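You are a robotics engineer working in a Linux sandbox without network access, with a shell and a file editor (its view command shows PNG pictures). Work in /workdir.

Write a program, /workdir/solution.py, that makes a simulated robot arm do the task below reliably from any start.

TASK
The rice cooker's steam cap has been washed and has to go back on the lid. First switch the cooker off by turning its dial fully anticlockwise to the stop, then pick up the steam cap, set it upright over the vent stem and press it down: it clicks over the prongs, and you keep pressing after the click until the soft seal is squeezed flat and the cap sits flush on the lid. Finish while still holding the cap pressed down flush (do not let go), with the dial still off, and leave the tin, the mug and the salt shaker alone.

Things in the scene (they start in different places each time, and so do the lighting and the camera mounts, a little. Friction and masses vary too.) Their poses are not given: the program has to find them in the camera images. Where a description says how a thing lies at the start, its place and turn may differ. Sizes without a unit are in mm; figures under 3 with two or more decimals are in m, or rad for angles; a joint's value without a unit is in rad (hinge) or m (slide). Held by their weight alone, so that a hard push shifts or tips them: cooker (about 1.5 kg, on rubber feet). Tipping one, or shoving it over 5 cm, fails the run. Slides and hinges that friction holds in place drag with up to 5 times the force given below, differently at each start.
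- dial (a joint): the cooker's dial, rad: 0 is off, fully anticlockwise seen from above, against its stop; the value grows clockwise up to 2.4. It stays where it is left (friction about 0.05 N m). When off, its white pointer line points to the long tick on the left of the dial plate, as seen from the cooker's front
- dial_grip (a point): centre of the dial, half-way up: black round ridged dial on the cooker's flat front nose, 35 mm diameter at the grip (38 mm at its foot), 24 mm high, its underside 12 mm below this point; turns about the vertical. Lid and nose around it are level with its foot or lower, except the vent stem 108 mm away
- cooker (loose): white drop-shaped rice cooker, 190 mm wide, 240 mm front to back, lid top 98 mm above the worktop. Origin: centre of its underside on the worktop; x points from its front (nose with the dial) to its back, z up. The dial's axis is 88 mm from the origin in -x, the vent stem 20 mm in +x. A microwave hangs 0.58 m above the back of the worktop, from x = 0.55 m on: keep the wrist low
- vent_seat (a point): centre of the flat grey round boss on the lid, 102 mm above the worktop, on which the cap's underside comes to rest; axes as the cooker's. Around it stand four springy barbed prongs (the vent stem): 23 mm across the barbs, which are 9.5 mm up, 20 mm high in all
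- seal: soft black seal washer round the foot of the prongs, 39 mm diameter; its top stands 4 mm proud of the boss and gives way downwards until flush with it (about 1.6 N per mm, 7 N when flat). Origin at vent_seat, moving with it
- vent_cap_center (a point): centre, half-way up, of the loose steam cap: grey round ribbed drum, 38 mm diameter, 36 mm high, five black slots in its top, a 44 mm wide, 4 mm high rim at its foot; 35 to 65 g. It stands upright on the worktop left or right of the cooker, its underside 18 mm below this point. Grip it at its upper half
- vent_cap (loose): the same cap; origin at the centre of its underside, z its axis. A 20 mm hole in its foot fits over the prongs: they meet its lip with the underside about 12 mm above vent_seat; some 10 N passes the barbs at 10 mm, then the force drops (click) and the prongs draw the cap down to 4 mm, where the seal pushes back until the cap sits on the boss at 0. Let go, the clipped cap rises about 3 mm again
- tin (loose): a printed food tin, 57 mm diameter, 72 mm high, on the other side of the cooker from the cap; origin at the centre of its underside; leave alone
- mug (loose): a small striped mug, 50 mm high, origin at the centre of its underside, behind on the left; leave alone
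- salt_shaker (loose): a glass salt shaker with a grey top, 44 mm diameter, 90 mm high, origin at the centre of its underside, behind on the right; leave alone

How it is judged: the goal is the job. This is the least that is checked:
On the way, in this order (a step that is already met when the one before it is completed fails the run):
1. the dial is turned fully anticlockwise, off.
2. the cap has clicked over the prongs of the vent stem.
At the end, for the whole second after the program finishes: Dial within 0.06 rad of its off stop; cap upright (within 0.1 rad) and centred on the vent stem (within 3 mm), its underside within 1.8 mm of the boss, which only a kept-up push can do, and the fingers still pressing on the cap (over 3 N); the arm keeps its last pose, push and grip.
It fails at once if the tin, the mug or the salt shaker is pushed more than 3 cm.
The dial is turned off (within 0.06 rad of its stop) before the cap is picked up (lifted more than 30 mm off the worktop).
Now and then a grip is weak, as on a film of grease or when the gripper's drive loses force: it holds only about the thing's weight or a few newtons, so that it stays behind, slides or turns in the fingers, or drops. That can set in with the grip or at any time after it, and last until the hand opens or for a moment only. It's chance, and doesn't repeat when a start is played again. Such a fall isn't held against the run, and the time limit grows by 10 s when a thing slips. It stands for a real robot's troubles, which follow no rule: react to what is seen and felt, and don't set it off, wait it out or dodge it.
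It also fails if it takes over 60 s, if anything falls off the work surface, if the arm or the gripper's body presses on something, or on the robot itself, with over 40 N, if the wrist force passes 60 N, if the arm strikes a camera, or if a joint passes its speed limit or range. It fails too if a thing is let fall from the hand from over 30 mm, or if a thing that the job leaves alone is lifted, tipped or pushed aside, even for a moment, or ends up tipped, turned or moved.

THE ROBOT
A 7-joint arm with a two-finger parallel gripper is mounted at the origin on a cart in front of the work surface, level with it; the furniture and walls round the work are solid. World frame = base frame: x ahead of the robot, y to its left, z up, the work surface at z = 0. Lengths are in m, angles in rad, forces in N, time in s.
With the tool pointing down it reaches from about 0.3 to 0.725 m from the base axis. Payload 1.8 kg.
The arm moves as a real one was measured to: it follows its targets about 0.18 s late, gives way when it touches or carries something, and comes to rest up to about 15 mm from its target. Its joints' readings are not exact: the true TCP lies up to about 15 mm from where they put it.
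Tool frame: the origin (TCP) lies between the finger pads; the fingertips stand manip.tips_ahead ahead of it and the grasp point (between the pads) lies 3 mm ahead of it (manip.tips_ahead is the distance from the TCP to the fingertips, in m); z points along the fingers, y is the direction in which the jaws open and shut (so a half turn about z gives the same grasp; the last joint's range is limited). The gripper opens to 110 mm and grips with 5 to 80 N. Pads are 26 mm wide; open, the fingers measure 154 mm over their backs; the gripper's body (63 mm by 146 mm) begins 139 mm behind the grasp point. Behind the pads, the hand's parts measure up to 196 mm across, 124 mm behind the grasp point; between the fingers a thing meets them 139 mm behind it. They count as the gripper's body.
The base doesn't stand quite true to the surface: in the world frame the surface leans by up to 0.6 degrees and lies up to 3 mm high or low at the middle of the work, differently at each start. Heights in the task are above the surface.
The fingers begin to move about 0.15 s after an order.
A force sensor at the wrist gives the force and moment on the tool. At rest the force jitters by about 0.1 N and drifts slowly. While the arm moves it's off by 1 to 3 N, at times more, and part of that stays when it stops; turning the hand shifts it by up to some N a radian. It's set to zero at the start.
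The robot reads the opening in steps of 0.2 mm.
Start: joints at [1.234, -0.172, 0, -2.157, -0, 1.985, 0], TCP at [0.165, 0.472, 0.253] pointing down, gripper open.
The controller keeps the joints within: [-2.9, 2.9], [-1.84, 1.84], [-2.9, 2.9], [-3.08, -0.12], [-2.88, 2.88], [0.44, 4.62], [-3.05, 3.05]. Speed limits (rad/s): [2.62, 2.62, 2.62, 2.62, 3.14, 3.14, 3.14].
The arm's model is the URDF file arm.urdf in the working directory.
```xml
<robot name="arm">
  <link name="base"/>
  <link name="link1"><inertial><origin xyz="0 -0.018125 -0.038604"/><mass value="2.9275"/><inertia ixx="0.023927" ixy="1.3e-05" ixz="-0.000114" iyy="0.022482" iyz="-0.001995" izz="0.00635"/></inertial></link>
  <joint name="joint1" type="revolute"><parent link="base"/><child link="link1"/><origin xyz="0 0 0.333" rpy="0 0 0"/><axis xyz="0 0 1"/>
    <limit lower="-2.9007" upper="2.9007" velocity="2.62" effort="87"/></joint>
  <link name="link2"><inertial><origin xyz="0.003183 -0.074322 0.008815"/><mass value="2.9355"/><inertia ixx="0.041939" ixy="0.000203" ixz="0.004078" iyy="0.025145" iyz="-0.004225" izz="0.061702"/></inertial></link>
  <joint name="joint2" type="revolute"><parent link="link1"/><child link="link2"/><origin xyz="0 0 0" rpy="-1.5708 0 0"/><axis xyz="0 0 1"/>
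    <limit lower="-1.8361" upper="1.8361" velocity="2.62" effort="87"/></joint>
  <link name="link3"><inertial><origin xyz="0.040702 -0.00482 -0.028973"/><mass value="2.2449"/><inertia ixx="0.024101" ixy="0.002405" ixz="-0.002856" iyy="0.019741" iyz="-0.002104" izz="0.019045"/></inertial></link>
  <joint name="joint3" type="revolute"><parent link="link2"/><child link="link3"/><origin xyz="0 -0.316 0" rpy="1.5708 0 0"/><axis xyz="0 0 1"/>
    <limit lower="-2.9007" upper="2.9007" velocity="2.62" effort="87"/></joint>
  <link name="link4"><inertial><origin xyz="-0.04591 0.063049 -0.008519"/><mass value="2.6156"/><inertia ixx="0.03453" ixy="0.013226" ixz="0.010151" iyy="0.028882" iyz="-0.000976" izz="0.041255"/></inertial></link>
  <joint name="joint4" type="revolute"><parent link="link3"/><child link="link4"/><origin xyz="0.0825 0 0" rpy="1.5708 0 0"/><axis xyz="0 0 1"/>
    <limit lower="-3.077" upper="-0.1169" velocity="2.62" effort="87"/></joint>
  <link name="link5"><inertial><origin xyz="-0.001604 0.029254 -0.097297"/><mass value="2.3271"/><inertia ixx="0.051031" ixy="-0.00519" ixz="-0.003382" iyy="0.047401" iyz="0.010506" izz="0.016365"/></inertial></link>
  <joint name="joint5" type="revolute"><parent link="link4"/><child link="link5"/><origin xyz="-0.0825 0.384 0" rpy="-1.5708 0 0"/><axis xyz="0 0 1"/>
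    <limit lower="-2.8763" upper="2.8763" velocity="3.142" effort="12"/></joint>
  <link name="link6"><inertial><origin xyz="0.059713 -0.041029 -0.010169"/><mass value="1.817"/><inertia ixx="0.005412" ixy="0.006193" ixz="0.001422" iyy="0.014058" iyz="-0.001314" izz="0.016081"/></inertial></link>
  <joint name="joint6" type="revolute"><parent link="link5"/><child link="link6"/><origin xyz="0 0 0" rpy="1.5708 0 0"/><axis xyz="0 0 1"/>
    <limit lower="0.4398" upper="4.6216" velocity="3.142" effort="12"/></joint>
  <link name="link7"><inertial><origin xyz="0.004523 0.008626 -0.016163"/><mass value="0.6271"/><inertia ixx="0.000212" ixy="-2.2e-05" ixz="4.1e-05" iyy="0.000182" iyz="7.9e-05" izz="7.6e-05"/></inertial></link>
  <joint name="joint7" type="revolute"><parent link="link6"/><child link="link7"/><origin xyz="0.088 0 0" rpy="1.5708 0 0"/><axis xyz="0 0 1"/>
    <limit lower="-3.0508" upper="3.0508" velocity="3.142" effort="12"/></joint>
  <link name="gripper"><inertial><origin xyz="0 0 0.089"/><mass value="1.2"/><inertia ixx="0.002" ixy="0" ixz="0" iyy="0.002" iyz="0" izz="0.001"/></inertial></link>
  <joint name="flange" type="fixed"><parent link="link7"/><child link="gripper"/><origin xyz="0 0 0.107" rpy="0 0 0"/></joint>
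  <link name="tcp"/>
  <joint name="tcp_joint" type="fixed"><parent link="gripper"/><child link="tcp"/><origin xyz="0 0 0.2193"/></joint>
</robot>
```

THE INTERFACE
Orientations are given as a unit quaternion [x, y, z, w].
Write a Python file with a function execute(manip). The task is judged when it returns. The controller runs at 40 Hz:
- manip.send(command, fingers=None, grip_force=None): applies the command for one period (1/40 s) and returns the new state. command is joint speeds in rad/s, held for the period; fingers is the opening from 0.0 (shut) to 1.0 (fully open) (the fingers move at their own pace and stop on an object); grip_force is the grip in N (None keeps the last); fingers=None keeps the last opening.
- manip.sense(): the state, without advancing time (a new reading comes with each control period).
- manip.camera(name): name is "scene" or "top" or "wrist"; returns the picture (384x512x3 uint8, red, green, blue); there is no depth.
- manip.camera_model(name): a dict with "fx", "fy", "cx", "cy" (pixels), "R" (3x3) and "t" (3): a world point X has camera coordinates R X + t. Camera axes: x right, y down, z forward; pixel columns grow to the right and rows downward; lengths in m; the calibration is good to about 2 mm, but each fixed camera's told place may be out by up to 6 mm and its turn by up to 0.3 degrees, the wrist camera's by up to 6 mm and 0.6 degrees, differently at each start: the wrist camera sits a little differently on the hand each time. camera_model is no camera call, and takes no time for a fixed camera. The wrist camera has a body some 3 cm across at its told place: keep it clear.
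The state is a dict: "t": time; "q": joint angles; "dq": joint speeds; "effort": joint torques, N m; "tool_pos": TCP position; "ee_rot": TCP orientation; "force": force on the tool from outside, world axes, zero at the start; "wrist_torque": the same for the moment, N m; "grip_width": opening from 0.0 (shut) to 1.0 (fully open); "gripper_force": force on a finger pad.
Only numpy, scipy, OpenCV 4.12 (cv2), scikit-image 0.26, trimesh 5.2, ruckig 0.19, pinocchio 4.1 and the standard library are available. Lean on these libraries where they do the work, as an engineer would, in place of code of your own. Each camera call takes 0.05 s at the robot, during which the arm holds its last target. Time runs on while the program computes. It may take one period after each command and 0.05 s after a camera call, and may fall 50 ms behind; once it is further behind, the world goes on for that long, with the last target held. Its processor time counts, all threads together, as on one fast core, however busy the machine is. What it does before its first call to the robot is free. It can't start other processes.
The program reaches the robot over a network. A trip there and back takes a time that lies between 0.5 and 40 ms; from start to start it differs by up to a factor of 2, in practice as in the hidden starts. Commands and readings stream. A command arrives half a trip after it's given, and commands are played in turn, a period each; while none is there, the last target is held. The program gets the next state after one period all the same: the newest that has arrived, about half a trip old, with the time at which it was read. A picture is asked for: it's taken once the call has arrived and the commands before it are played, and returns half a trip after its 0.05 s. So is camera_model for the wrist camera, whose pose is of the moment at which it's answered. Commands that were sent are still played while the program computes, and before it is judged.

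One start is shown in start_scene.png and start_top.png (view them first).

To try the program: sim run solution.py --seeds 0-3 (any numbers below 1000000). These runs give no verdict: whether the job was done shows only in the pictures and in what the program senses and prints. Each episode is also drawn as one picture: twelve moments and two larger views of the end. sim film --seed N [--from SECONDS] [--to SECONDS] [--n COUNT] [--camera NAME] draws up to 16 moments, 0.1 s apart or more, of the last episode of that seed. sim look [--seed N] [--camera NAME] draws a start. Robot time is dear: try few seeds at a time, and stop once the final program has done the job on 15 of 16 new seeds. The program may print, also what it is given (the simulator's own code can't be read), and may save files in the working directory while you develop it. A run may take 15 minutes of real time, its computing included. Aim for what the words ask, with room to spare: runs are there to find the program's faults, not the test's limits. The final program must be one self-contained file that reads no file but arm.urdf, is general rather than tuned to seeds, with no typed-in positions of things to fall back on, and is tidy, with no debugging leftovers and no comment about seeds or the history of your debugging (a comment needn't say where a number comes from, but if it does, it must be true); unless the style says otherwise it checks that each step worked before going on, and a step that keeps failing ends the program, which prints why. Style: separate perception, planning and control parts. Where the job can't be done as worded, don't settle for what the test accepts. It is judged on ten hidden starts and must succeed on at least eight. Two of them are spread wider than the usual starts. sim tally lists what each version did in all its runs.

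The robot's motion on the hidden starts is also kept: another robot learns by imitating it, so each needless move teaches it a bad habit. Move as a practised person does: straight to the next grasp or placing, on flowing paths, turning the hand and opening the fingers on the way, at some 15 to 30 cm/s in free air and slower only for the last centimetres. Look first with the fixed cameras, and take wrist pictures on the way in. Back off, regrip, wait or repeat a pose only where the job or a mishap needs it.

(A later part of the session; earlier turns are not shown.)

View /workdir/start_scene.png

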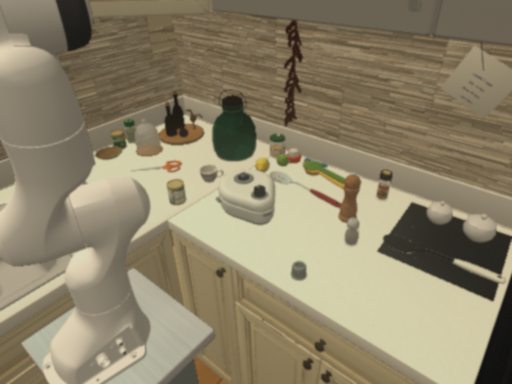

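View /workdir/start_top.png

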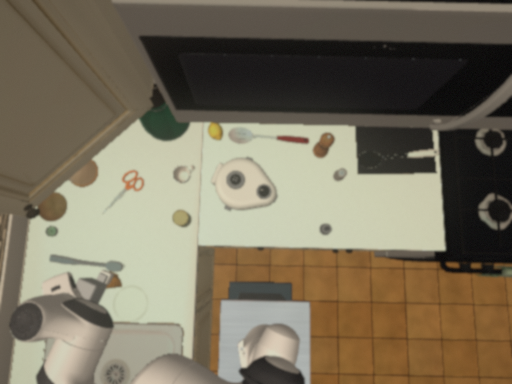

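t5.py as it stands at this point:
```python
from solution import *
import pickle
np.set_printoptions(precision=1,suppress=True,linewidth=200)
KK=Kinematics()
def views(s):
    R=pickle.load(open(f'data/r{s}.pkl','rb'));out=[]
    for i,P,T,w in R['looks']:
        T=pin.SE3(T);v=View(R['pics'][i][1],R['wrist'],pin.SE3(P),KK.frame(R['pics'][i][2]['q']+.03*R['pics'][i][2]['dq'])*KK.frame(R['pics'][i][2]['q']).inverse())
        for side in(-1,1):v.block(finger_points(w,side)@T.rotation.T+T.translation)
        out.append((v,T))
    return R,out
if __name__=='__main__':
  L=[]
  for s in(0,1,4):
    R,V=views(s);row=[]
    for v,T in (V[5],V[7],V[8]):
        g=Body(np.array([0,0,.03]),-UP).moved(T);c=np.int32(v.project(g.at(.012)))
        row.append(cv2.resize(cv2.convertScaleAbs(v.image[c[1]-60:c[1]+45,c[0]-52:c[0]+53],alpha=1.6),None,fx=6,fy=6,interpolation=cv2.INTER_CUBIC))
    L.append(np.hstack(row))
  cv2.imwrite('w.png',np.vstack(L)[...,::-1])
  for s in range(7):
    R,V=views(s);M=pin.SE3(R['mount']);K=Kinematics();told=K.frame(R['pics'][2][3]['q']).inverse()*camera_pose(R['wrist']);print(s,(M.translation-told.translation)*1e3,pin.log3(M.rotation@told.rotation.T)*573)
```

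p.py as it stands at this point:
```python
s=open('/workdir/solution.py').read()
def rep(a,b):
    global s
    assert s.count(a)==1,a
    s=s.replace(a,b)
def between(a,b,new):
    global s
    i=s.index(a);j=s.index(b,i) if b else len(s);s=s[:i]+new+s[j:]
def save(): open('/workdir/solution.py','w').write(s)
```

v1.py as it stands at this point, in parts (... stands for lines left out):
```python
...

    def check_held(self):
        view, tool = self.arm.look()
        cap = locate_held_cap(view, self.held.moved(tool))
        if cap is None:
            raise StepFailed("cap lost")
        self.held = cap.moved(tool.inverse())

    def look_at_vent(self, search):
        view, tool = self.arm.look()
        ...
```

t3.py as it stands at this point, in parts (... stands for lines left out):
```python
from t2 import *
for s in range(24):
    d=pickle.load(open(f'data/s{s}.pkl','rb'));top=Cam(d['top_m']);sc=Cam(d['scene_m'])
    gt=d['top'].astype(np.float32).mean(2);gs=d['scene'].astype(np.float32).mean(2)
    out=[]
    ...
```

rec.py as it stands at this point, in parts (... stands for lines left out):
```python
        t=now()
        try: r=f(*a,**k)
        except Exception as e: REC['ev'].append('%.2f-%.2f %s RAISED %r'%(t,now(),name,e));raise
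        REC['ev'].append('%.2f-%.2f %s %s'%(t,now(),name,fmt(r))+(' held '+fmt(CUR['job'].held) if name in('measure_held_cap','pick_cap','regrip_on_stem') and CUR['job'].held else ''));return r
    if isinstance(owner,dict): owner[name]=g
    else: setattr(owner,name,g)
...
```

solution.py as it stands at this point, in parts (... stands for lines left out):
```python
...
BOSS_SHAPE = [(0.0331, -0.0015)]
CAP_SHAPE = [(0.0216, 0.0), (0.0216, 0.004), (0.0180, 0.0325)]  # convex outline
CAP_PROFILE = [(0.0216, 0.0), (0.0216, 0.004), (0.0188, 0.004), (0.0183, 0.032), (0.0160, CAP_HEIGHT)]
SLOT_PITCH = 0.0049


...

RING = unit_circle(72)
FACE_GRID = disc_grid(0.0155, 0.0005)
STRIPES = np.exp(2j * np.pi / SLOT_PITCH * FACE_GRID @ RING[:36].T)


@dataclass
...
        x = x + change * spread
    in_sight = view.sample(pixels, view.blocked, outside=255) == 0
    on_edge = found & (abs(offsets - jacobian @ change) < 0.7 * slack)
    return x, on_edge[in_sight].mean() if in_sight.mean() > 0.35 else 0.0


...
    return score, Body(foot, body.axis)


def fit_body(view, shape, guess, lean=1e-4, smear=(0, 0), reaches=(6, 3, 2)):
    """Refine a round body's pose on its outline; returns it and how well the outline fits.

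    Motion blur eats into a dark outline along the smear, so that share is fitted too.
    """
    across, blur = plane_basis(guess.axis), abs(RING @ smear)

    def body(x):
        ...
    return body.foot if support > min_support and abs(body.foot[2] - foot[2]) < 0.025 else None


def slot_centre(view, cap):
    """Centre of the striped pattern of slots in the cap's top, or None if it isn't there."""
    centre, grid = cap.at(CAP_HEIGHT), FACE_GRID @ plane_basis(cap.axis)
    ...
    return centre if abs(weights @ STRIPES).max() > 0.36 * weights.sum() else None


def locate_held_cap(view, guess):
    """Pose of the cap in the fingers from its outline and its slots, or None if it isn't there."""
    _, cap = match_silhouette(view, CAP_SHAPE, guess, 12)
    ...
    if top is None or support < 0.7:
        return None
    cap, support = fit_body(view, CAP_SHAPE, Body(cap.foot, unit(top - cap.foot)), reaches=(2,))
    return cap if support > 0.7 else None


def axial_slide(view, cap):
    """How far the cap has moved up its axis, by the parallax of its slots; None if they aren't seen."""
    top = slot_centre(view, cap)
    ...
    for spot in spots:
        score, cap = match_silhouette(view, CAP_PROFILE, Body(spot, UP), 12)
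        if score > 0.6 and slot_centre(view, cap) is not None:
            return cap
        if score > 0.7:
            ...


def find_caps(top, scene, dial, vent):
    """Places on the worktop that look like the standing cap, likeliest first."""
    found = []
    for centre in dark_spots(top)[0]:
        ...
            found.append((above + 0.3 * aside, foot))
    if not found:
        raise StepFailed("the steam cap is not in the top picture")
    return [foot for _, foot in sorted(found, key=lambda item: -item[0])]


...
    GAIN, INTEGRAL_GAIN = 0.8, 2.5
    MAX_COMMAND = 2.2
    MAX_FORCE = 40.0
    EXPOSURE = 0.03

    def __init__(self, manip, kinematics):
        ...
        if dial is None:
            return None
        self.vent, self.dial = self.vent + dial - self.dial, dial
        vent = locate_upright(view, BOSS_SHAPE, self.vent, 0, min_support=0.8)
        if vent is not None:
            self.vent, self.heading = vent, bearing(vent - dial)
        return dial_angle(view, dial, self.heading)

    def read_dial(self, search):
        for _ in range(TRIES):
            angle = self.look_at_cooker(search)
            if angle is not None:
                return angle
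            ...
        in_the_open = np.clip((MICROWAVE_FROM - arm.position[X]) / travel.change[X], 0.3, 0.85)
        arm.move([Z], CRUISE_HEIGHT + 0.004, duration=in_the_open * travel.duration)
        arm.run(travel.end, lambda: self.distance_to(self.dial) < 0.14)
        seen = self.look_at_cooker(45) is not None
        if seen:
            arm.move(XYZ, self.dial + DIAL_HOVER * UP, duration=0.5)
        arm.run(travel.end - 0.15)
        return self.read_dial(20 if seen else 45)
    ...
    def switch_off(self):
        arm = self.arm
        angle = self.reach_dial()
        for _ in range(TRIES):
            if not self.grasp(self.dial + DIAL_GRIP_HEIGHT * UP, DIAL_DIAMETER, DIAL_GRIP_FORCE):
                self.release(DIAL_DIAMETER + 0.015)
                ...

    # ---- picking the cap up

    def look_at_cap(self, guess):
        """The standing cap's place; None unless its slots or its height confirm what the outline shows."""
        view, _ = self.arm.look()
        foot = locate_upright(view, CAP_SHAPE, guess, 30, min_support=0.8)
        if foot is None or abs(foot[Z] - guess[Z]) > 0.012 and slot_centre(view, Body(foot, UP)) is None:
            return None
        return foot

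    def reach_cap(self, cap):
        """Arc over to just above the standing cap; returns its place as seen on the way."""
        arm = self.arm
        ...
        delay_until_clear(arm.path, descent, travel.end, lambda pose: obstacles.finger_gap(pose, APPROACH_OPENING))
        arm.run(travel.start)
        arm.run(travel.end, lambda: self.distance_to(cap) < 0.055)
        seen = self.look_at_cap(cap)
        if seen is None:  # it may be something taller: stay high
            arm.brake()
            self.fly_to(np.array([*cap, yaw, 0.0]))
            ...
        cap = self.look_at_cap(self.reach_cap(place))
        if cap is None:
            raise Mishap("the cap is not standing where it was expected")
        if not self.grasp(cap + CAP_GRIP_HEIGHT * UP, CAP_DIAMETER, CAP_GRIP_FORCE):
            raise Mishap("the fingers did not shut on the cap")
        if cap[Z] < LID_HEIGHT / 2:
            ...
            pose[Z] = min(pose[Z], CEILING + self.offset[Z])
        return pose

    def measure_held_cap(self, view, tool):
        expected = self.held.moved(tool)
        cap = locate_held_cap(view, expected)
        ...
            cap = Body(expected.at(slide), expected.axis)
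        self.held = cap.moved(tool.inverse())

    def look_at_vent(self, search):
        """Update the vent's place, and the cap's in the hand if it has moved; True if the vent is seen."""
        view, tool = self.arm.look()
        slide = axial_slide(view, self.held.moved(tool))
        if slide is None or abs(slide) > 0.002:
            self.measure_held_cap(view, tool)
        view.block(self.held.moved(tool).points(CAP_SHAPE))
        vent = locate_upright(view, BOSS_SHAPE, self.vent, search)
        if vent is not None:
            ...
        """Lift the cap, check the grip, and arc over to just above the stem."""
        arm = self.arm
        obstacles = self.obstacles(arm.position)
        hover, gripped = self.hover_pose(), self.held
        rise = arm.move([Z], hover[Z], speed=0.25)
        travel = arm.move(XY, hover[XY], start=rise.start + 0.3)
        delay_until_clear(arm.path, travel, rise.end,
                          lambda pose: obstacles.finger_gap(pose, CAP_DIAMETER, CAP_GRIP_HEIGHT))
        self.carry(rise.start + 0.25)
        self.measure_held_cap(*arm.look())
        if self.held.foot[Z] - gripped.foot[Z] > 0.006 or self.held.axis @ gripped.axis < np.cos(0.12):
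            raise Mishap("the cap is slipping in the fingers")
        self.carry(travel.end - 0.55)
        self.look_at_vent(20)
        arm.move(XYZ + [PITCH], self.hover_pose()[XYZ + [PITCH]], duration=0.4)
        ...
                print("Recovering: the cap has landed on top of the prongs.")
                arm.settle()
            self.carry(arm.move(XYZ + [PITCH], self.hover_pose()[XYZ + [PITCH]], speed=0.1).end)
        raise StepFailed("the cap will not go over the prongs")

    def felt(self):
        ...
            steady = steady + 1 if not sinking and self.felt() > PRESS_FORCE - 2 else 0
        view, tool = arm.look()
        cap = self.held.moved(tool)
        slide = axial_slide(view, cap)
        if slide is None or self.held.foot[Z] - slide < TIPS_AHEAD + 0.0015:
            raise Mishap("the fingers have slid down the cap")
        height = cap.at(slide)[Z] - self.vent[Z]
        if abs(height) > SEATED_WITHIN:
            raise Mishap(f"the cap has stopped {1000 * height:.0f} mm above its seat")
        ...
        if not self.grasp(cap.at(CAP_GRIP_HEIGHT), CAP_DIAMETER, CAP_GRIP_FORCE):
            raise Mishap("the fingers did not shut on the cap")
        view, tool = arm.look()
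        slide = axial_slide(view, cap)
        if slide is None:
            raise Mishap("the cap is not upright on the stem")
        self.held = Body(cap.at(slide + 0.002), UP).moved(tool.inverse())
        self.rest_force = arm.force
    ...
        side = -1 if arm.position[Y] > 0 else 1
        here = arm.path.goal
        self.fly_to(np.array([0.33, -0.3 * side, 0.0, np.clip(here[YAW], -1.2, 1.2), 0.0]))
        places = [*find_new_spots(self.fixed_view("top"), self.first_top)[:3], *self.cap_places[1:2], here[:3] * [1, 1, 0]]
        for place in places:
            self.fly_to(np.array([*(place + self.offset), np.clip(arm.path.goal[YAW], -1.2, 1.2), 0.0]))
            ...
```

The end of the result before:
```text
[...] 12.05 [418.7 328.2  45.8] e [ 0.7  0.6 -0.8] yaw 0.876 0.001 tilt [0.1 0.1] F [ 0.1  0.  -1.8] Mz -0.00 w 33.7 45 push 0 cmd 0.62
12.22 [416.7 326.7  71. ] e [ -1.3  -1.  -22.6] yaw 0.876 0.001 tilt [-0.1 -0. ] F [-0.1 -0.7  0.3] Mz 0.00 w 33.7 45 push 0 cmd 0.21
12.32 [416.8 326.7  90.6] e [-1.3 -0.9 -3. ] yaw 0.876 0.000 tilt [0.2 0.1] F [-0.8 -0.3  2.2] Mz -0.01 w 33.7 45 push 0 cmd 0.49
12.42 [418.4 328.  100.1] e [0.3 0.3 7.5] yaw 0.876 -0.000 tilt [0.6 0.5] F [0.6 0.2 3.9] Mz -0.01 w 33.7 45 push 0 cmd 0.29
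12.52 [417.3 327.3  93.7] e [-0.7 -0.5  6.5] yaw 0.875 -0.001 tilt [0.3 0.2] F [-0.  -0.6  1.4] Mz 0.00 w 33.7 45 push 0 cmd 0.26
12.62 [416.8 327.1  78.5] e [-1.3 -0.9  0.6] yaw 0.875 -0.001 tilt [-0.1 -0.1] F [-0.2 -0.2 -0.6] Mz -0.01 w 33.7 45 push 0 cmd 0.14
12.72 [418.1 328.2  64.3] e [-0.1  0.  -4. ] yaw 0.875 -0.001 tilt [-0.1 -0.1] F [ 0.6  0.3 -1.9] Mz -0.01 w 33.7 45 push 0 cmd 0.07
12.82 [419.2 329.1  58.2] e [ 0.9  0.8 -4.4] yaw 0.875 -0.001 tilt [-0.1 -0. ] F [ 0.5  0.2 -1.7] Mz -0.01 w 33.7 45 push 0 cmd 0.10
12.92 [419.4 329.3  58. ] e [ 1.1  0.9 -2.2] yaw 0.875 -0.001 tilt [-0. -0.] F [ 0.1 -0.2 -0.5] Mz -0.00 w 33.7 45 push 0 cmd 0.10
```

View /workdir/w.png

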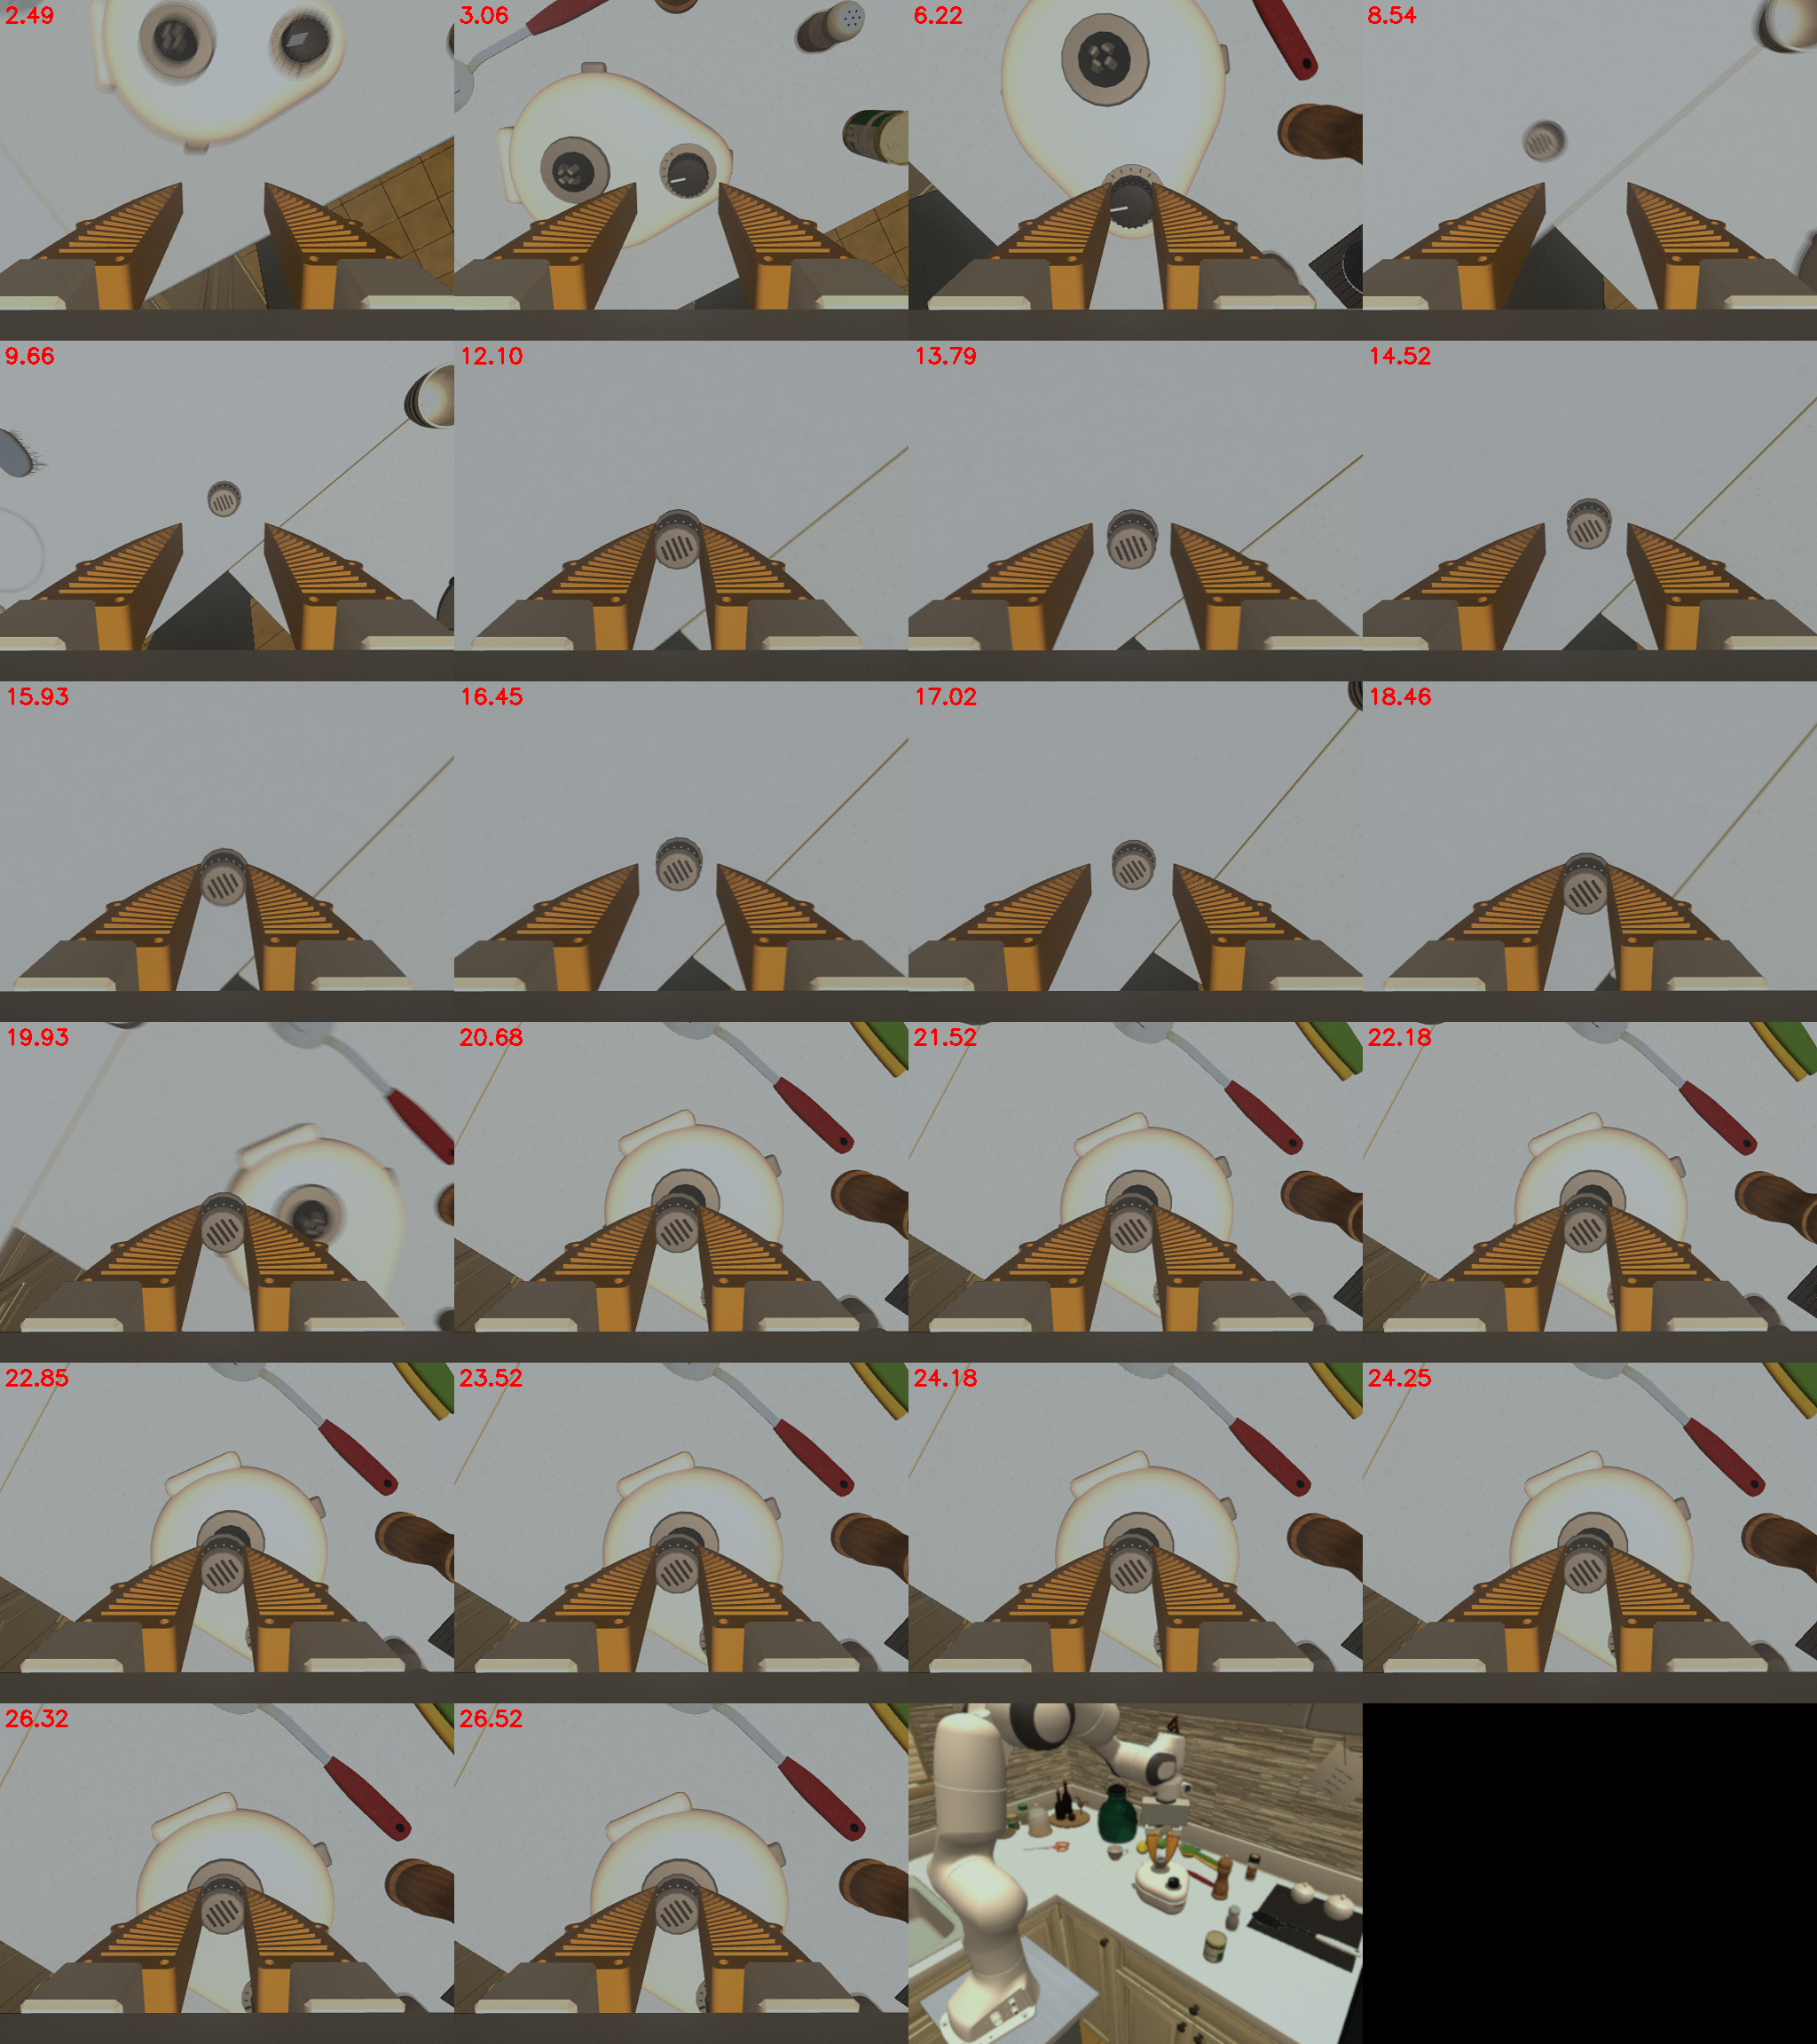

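```bash
cd /workdir; cat > t15.py <<'E'
from t5 import *
import time
np.set_printoptions(precision=1,suppress=True,linewidth=250)
g=lambda l:np.array(l.split('[')[1].split(']')[0].split(),float)/1e3
G=disc_grid(.014,.0004)
def top3d(v,cap):
    c=slot_centre(v,cap)
    if c is None: return None
    w=v.sample(v.project(c+G@plane_basis(cap.axis)),v.grooves);w=np.clip(w/np.percentile(w,90)-.15,0,None)
    k=RING[:36][abs(w@np.exp(2j*np.pi/SLOT_PITCH*G@RING[:36].T)).argmax()]*2*np.pi/SLOT_PITCH
    for _ in range(3):
        z=w*np.exp(1j*G@k);ph=np.angle(z.sum());r=z*np.exp(-1j*ph);A=np.c_[G,np.ones(len(G))]
        k=k-np.linalg.solve(A.T*r.real@A,A.T@r.imag)[:2]
    pitch=2*np.pi/np.linalg.norm(k);e=v.pose.translation
    return e+(c-e)*SLOT_PITCH/pitch
out=[]
for s in range(16):
    R,V=views(s);ev=[l for l in R['ev'] if 'fit_body' in l];dial,vent=g(ev[4]),g(ev[5])
    tt=[R['pics'][l[0]][2]['t'] for l in R['looks']]
    pk=[l for l in R['ev'] if 'pick_cap' in l and 'held' in l][-1];t1=float(pk.split()[0].split('-')[1]);k=int(np.searchsorted(tt,t1))-1
    cap=g([l for l in R['ev'] if 'look_at_cap [' in l][-1]);v,T=V[k];c=Body(locate_upright(v,CAP_SHAPE,cap,30),UP);tp=top3d(v,c)
    st=[l[0] for l in R['log'] if l[0]['t']<=t1+.01][-1];Tg=KK.frame(st['q'])
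    pre=Tg.inverse().act(tp-.036*UP)[2];preo=Tg.inverse().act(c.foot)[2]
    v,T=V[k+1];h=locate_held_cap(v,Body(np.array([0,0,.029]),-UP).moved(T)).moved(T.inverse())
    last=min(len(V),k+5) if s<14 else len(V)
    hs=[T.inverse().act(top3d(v,h.moved(T)))[2]+.036 for v,T in V[k+1:last]]
    v,T=V[last-1];v.block(h.moved(T).points(CAP_SHAPE));b=locate_upright(v,BOSS_SHAPE,vent+[.005,0,.004],0)
    print(s,'pre outline %.1f slots %.1f | held outline %.1f slots'%(preo*1e3,pre*1e3,h.foot[2]*1e3),np.array(hs)*1e3,'| seat %.1f'%(T.inverse().act(b)[2]*1e3),' table dz %.1f'%((tp[2]-.036-dial[2]+.098)*1e3))
E
python t15.py
```

```text
0 pre outline 25.9 slots 26.3 | held outline 24.6 slots [26.  25.9 25.9 26.4] | seat 24.9  table dz -2.0
1 pre outline 24.2 slots 24.0 | held outline 25.7 slots [25.1 25.  24.9 25.7] | seat 25.8  table dz 1.6
2 pre outline 25.0 slots 26.8 | held outline 25.8 slots [27.  26.8 26.9] | seat 55.7  table dz -2.5
3 pre outline 23.5 slots 24.8 | held outline 24.9 slots [26.1 26.  25.1 25.2] | seat 25.3  table dz -1.6
4 pre outline 22.9 slots 24.3 | held outline 24.5 slots [25.2 25.3 25.4 25.3] | seat 24.6  table dz -1.4
5 pre outline 24.1 slots 30.5 | held outline 27.6 slots [30.1 30.  30.1 30. ] | seat 28.8  table dz 2.0
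6 pre outline 23.9 slots 29.1 | held outline 26.8 slots [28.7 28.6 28.6 28.6] | seat 26.7  table dz -0.7
7 pre outline 24.4 slots 28.9 | held outline 25.8 slots [26.7 26.7 26.6 27.7] | seat 25.9  table dz -4.9
8 pre outline 23.9 slots 29.1 | held outline 27.0 slots [29.2 29.2 29.2 28.5] | seat 28.2  table dz -3.1
9 pre outline 24.7 slots 31.6 | held outline 30.5 slots [31.6 31.5 31.5 31.2] | seat 29.8  table dz -3.2
10 pre outline 29.1 slots 29.2 | held outline 29.1 slots [30.3 30.4 30.4 30.5] | seat 29.5  table dz -1.1
11 pre outline 27.3 slots 34.2 | held outline 31.2 slots [32.  32.1 32.1 31.5] | seat 31.7  table dz -4.4
12 pre outline 26.5 slots 28.2 | held outline 28.0 slots [29.1 29.1 29.  29.3] | seat 27.8  table dz 1.6
13 pre outline 28.4 slots 27.9 | held outline 30.3 slots [31.2 31.3 31.2 28.1] | seat 27.9  table dz 1.2
14 pre outline 28.2 slots 31.3 | held outline 31.5 slots [31.1 31.3 31.9 31.9 32.  32.  31.9 31.9 31.9 31.4] | seat 30.5  table dz -5.9
Traceback (most recent call last):
  File "/workdir/t15.py", line 28, in <module>
    print(s,'pre outline %.1f slots %.1f | held outline %.1f slots'%(preo*1e3,pre*1e3,h.foot[2]*1e3),np.array(hs)*1e3,'| seat %.1f'%(T.inverse().act(b)[2]*1e3),' table dz %.1f'%((tp[2]-.036-dial[2]+.098)*1e3))
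                                                                                                                                     ~~~~~~~~~~~~~~~^^^
Boost.Python.ArgumentError: Python argument types in
    SE3.act(SE3, NoneType)
did not match C++ signature:
    act(pinocchio::SE3Tpl<double, 0> {lvalue} self, pinocchio::InertiaTpl<double, 0> inertia)
    act(pinocchio::SE3Tpl<double, 0> {lvalue} self, pinocchio::ForceTpl<double, 0> force)
    act(pinocchio::SE3Tpl<double, 0> {lvalue} self, pinocchio::MotionTpl<double, 0> motion)
    act(pinocchio::SE3Tpl<double, 0> {lvalue} self, pinocchio::SE3Tpl<double, 0> M)
    act(pinocchio::SE3Tpl<double, 0> {lvalue} self, Eigen::Matrix<double, 3, 1, 0, 3, 1> point)
```

```bash
cd /workdir; python - <<'E'
from p import *
rep('SLOT_PITCH = 0.0049','SLOT_PITCH = 0.00488')
rep('''STRIPES = np.exp(2j * np.pi / SLOT_PITCH * FACE_GRID @ RING[:36].T)
''','''STRIPE_WAVES = 2 * np.pi / SLOT_PITCH * RING[:36]
STRIPES = np.exp(1j * FACE_GRID @ STRIPE_WAVES.T)
''')
between('def locate_held_cap','def axial_slide','''def locate_cap_top(view, cap):
    """Centre of the cap's top in space, its distance taken from the pitch of the slots; or None."""
    centre = slot_centre(view, cap)
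    if centre is None:
        return None
    depth = view.sample(view.project(centre + FACE_GRID @ plane_basis(cap.axis)), view.grooves)
    weights = np.clip(depth / np.percentile(depth, 90) - 0.15, 0, None) * (np.linalg.norm(FACE_GRID, axis=1) < 0.014)
    wave = STRIPE_WAVES[abs(weights @ STRIPES).argmax()]
    design = np.column_stack([FACE_GRID, np.ones(len(FACE_GRID))])
    for _ in range(3):  # Newton steps to the strongest spatial frequency
        phasors = weights * np.exp(1j * FACE_GRID @ wave)
        phasors *= np.exp(-1j * np.angle(phasors.sum()))
        wave = wave - np.linalg.solve(design.T * phasors.real @ design, design.T @ phasors.imag)[:2]
    eye = view.pose.translation
    return eye + (centre - eye) * SLOT_PITCH * np.linalg.norm(wave) / (2 * np.pi)


def locate_held_cap(view, cap):
    """The cap near a guess, from its slots and its outline; and whether the outline confirms its lean."""
    for reaches in ((10, 5, 2), (2,)):
        top = locate_cap_top(view, cap)
        if top is None:
            return None, False
        across = plane_basis(cap.axis)

        def swung(x):
            axis = unit(cap.axis + x @ across)
            return Body(top - CAP_HEIGHT * axis, axis)

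        x, support = fit_edges(view, lambda x: (outline_pixels(view, CAP_SHAPE, swung(x)), RING), [0.05] * 2, reaches)
        cap = swung(x if support > 0.7 else 0 * x)
    return cap, support > 0.7


''')
rep('''def fit_body(view, shape, guess, lean=1e-4, smear=(0, 0), reaches=(6, 3, 2)):
    """Refine a round body's pose on its outline; returns it and how well the outline fits.
''','''def outline_pixels(view, shape, body):
    """The body's outermost pixel in each direction of RING."""
    pixels = view.project(body.points(shape))
    return pixels[(RING @ pixels.T).argmax(axis=1)]


def fit_upright(view, shape, foot):
    """Refine an upright body's place on its outline; returns it and how well the outline fits.
''')
between('    across, blur = plane_basis','def slot_centre','''    blur = abs(RING @ view.smear(foot))

    def outline(x):
        return outline_pixels(view, shape, Body(foot + x[:3], UP)) - x[3] * blur[:, None] * RING, RING

    x, support = fit_edges(view, outline, [0.01, 0.01, 0.01, 0.2], np.array([6, 3, 2]) + blur.max() // 3, blur)
    return foot + x[:3], support


def locate_upright(view, shape, guess, search):
    """Foot of an upright round thing within `search` pixels of the guess, or None if not seen."""
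    foot = match_silhouette(view, shape, Body(guess, UP), search)[1].foot if search else guess
    foot, support = fit_upright(view, shape, foot)
    return foot if support > 0.7 and abs(foot[2] - guess[2]) < 0.025 else None


''')
rep(', 0, min_support=0.8)',', 0)')
rep('on_edge[in_sight].mean() if in_sight.mean() > 0.35 else 0.0','np.average(on_edge, weights=in_sight / slack) if in_sight.mean() > 0.35 else 0.0')
rep('EXPOSURE = 0.03','EXPOSURE = 0.035')
rep('''    """Places on the worktop that look like the standing cap, likeliest first."""''','''    """The place on the worktop that looks most like the standing cap, then any close rivals."""''')
rep('''    return [foot for _, foot in sorted(found, key=lambda item: -item[0])]''','''    found.sort(key=lambda item: -item[0])
    return [foot for score, foot in found if score > found[0][0] - 0.015]''')
rep('''        seen = self.look_at_cooker(45) is not None
''','''        self.look_at_cooker(45)
        seen = self.offset.any()
''')
between('    def look_at_cap(self','    def reach_cap','''    def look_at_cap(self, guess):
        """The standing cap's place by its outline and by its slots; each is None if not seen."""
        view, _ = self.arm.look()
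        foot = locate_upright(view, CAP_SHAPE, guess, 30)
        likeliest = match_silhouette(view, CAP_SHAPE, Body(guess, UP), 30)[1] if foot is None else Body(foot, UP)
        top = locate_cap_top(view, likeliest)
        return foot, None if top is None else top - CAP_HEIGHT * UP

''')
between('        seen = self.look_at_cap(cap)\n','        if not self.grasp(cap + CAP_GRIP','''        seen, _ = self.look_at_cap(cap)
        if seen is not None:
            cap = np.array([*seen[:2], cap[Z]])
            arm.move(XY, cap[:2], duration=0.4)
        arm.run(max(travel.end - 0.1, descent.end - 0.3))
        return cap

    def confirm_cap(self, guess):
        for _ in range(2):
            _, cap = self.look_at_cap(guess)
            if cap is not None and abs(cap[Z] - guess[Z]) < 0.02:
                return cap
            self.arm.run(self.arm.path.end)
        raise Mishap("the cap is not standing where it was expected")

    def pick_cap(self, place):
        arm = self.arm
        if len(self.cap_places) > 1:  # it may be something taller: make sure before going down
            self.fly_to(np.array([*place, arm.path.goal[YAW], 0.0]))
            place = self.confirm_cap(place)
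        cap = self.confirm_cap(self.reach_cap(place))
''')
between('    def measure_held_cap','    def look_at_vent','''    def check_grip(self):
        """Measure the cap in the hand as it leaves its support; it must have come along, upright."""
        view, tool = self.arm.look()
        gripped = self.held
        cap, confirmed = locate_held_cap(view, gripped.moved(tool))
        if cap is None:
            raise Mishap("the cap is no longer upright between the fingers")
        self.held = cap.moved(tool.inverse())
        if self.held.foot[Z] - gripped.foot[Z] > 0.006 or self.held.axis @ gripped.axis < np.cos(0.12):
            raise Mishap("the cap is slipping in the fingers")

'''.replace('cap, confirmed =','cap ='))
rep('''    """The cap near a guess, from its slots and its outline; and whether the outline confirms its lean."""''','''    """The cap near a guess, or None: its place from its slots, its lean from its outline if that shows."""''')
rep('return None, False','return None');rep('return cap, support > 0.7','return cap')
rep('''            self.measure_held_cap(view, tool)
''','''            cap = locate_held_cap(view, self.held.moved(tool))
            if cap is None:
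                raise Mishap("the cap is no longer upright between the fingers")
            self.held = cap.moved(tool.inverse())
''')
between('        self.measure_held_cap(*arm.look())','        self.carry(travel.end - 0.55)','        self.check_grip()\n')
rep('hover, gripped = self.hover_pose(), self.held','hover = self.hover_pose()')
rep('''        for _ in range(TRIES):
            seen = self.look_at_vent(0)''','''        for _ in range(TRIES - 1):
            seen = self.look_at_vent(0)''')
rep('raise StepFailed("the cap will not go over','raise Mishap("the cap will not go over')
rep('''        slide = axial_slide(view, cap)
        if slide is None:
            raise Mishap("the cap is not upright on the stem")
        self.held = Body(cap.at(slide + 0.002), UP).moved(tool.inverse())''','''        top = locate_cap_top(view, cap)
        if top is None:
            raise Mishap("the cap is not upright on the stem")
        self.held = Body(top - CAP_HEIGHT * UP, UP).moved(tool.inverse())''')
rep('*self.cap_places[1:2]','*self.cap_places[1:]')
save()
E
sed -i "s/'fit_body',/'fit_upright',/; s/'measure_held_cap'/'check_grip','look_at_vent'/" rec.py
cat > t16.py <<'E'
from t5 import *
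import time
np.set_printoptions(precision=1,suppress=True,linewidth=250)
g=lambda l:np.array(l.split('[')[1].split(']')[0].split(),float)/1e3
def f(v,sh,p,se,ref):
    if se:p=match_silhouette(v,sh,Body(p,UP),se)[1].foot
    b,s=fit_upright(v,sh,p);return '%s%.2f'%(np.round((b-ref)*1e3).astype(int),s)
for s in range(16):
    R,V=views(s);ev=[l for l in R['ev'] if 'fit_body' in l];dial,vent=g(ev[4]),g(ev[5])
    tt=[R['pics'][l[0]][2]['t'] for l in R['looks']]
    pk=[l for l in R['ev'] if 'pick_cap' in l and 'held' in l][-1];t1=float(pk.split()[0].split('-')[1]);k=int(np.searchsorted(tt,t1))-1
    cap=g([l for l in R['ev'] if 'look_at_cap [' in l][0])
    d=pickle.load(open(f'data/s{s}.pkl','rb'));top=View(d['top'],d['top_m']);D,Vv=find_cooker(top);C=find_caps(top,View(d['scene'],d['scene_m']),D,Vv)
    o=[len(C),f(V[0][0],DIAL_SHAPE,D,45,dial),f(V[1][0],DIAL_SHAPE,dial,20,dial),f(V[2][0],DIAL_SHAPE,dial,0,dial),'cap',f(V[3][0],CAP_SHAPE,C[0]+dial-D,30,cap)]
    v,T=V[k+1];t=time.process_time();h=locate_held_cap(v,Body(np.array([0,0,.029]),-UP).moved(T)).moved(T.inverse());t=time.process_time()-t
    v,T=V[k+3];h2=locate_held_cap(v,h.moved(T)).moved(T.inverse())
    o+=['held',h.foot*1e3,h.axis[:2]*57.3,(h2.foot-h.foot)*1e3,'%.3f'%t]
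    for v,T in V[k+2:]:v.block(h2.moved(T).points(CAP_SHAPE))
    o+=[f(V[k+2][0],BOSS_SHAPE,vent,20,vent)]
    v,T=V[k+4 if 2<s<14 or s<2 else -1];b=fit_upright(v,BOSS_SHAPE,vent+[.005,0,.004])[0];o+=['seat-held',(T.inverse().act(b)-h2.foot)*1e3]
    print(s,*o)
E
sed -i 's/+.03\*/+.035*/' t5.py; python t16.py
```

```text
0 1 [8 2 1]0.98 [ 0  0 -1]1.00 [0 0 0]0.92 cap [1 1 6]1.00 held [ 2.9  0.2 24.8] [-0.5 -0.4] [ 0.1  0.1 -0. ] 0.088 [ 3 -4  2]1.00 seat-held [ 1.7 -0.4  0.1]
1 1 [6 5 2]1.00 [ 0 -1  0]1.00 [0 0 0]0.89 cap [ 3 -1  6]1.00 held [ 1.6  0.4 25. ] [ 0.6 -1.3] [ 0.1  0.2 -0.4] 0.086 [2 0 2]1.00 seat-held [ 1.6 -0.   1.3]
2 1 [7 2 2]0.97 [ 0 -1 -1]1.00 [0 0 0]0.89 cap [1 2 8]1.00 held [ 1.2  0.1 26.2] [-0.7 -0.1] [ 0.1 -0.  -0.1] 0.078 [ 2 -2  0]1.00 seat-held [ 3.9  0.8 29.7]
3 1 [  8  -3 -24]0.71 [ 0 -1  0]0.93 [0 0 0]0.95 cap [ 2  4 11]1.00 held [ 4.   0.3 25.5] [-0.1 -0.8] [ 0.4  0.1 -1.2] 0.074 [ 2 -1  2]1.00 seat-held [1.  1.3 1. ]
4 1 [6 4 1]0.99 [ 0 -1  0]1.00 [0 0 0]1.00 cap [1 3 9]1.00 held [ 3.6  0.1 24.6] [ 0.5 -0.5] [0.  0.1 0.1] 0.052 [ 2 -2  3]1.00 seat-held [ 0.9  0.8 -0. ]
5 1 [ 12 -11 -25]0.59 [ 0 -1  1]0.90 [0 0 0]0.89 cap [ 1 -1  7]1.00 held [-1.5  0.1 28.6] [-1.4  0.1] [-0.1 -0.1  0.4] 0.052 [7 3 4]1.00 seat-held [ 1.3  0.5 -0.2]
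6 1 [ 12 -12 -30]0.68 [ 0 -1  0]0.98 [0 0 0]0.97 cap [1 0 6]1.00 held [-1.4  0.1 27.5] [-0.6 -0.1] [-0.1 -0.   0.2] 0.096 [8 1 6]1.00 seat-held [ 2.1  0.2 -1. ]
7 1 [ 11 -32 -78]0.59 [ 0 -1 -1]0.99 [0 0 0]0.92 cap [1 1 6]0.98 held [ 1.8  0.1 25.9] [-0.2 -0.5] [-0.   0.1  0.1] 0.093 [ 3 -2  2]1.00 seat-held [ 1.9 -0.1 -0.1]
8 1 [ 14 -28 -89]0.91 [ 0 -1  1]0.94 [0 0 0]0.87 cap [ 2 -2 10]1.00 held [-0.9  0.3 28. ] [-0.9 -0.6] [-0.  -0.   0.2] 0.071 [9 1 5]1.00 seat-held [1.4 0.2 0.1]
9 1 [  9 -32 -76]0.67 [ 1 -1  1]0.95 [0 0 0]0.89 cap [0 0 3]1.00 held [-2.7  0.4 30.8] [-1.5 -1.1] [ 0.3 -0.  -0.2] 0.071 [ 8 -2 -2]0.00 seat-held [ 1.5  1.1 -0.8]
10 1 [ 12 -10 -30]0.73 [ 0 -1  0]1.00 [0 0 0]0.92 cap [0 0 1]1.00 held [ 1.9  0.3 29.5] [ 0.5 -0.8] [-0.   0.   0.1] 0.085 [ 2 -1  2]1.00 seat-held [ 2.1  0.8 -0.1]
11 1 [8 1 3]0.96 [ 1  0 -1]1.00 [0 0 0]0.89 cap [ 3 -2 12]1.00 held [-1.2  0.1 28.6] [-0.9 -0. ] [-1.7  0.1  3.5] 0.069 [11 -2  7]1.00 seat-held [ 2.3 -0.  -0.3]
12 1 [ 9 -5 -3]0.72 [ 0 -1  0]1.00 [0 0 0]0.95 cap [3 3 1]1.00 held [ 4.8  0.4 28.3] [ 0.7 -1.2] [ 0.1  0.1 -0.1] 0.080 [ 2 -4  1]1.00 seat-held [ 1.7  0.9 -0.4]
13 1 [6 3 2]1.00 [ 0 -1 -1]1.00 [0 0 0]0.92 cap [3 2 0]1.00 held [ 4.3  0.1 29.8] [ 0.3 -0.5] [-0.1  0.   0.6] 0.087 [ 2 -3  1]1.00 seat-held [ 1.6  0.4 -2.8]
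14 1 [6 4 1]1.00 [ 0 -1 -1]1.00 [0 0 0]0.89 cap [0 0 0]1.00 held [-0.9 -0.4 30.3] [-0. -0.] [2.3 0.8 0.8] 0.078 [8 3 3]1.00 seat-held [ 1.2  0.8 -0.5]
15 1 [ -37 -104  -24]0.53 [  8   6 -13]0.53 [0 0 0]0.00 cap [ 46 114  -8]0.00 held [-1.7  0.2 31.4] [-1.2 -0.4] [ 0.  -0.   3.9] 0.088 [0 0 0]0.00 seat-held [  83.9 -388.1   93.5]
```

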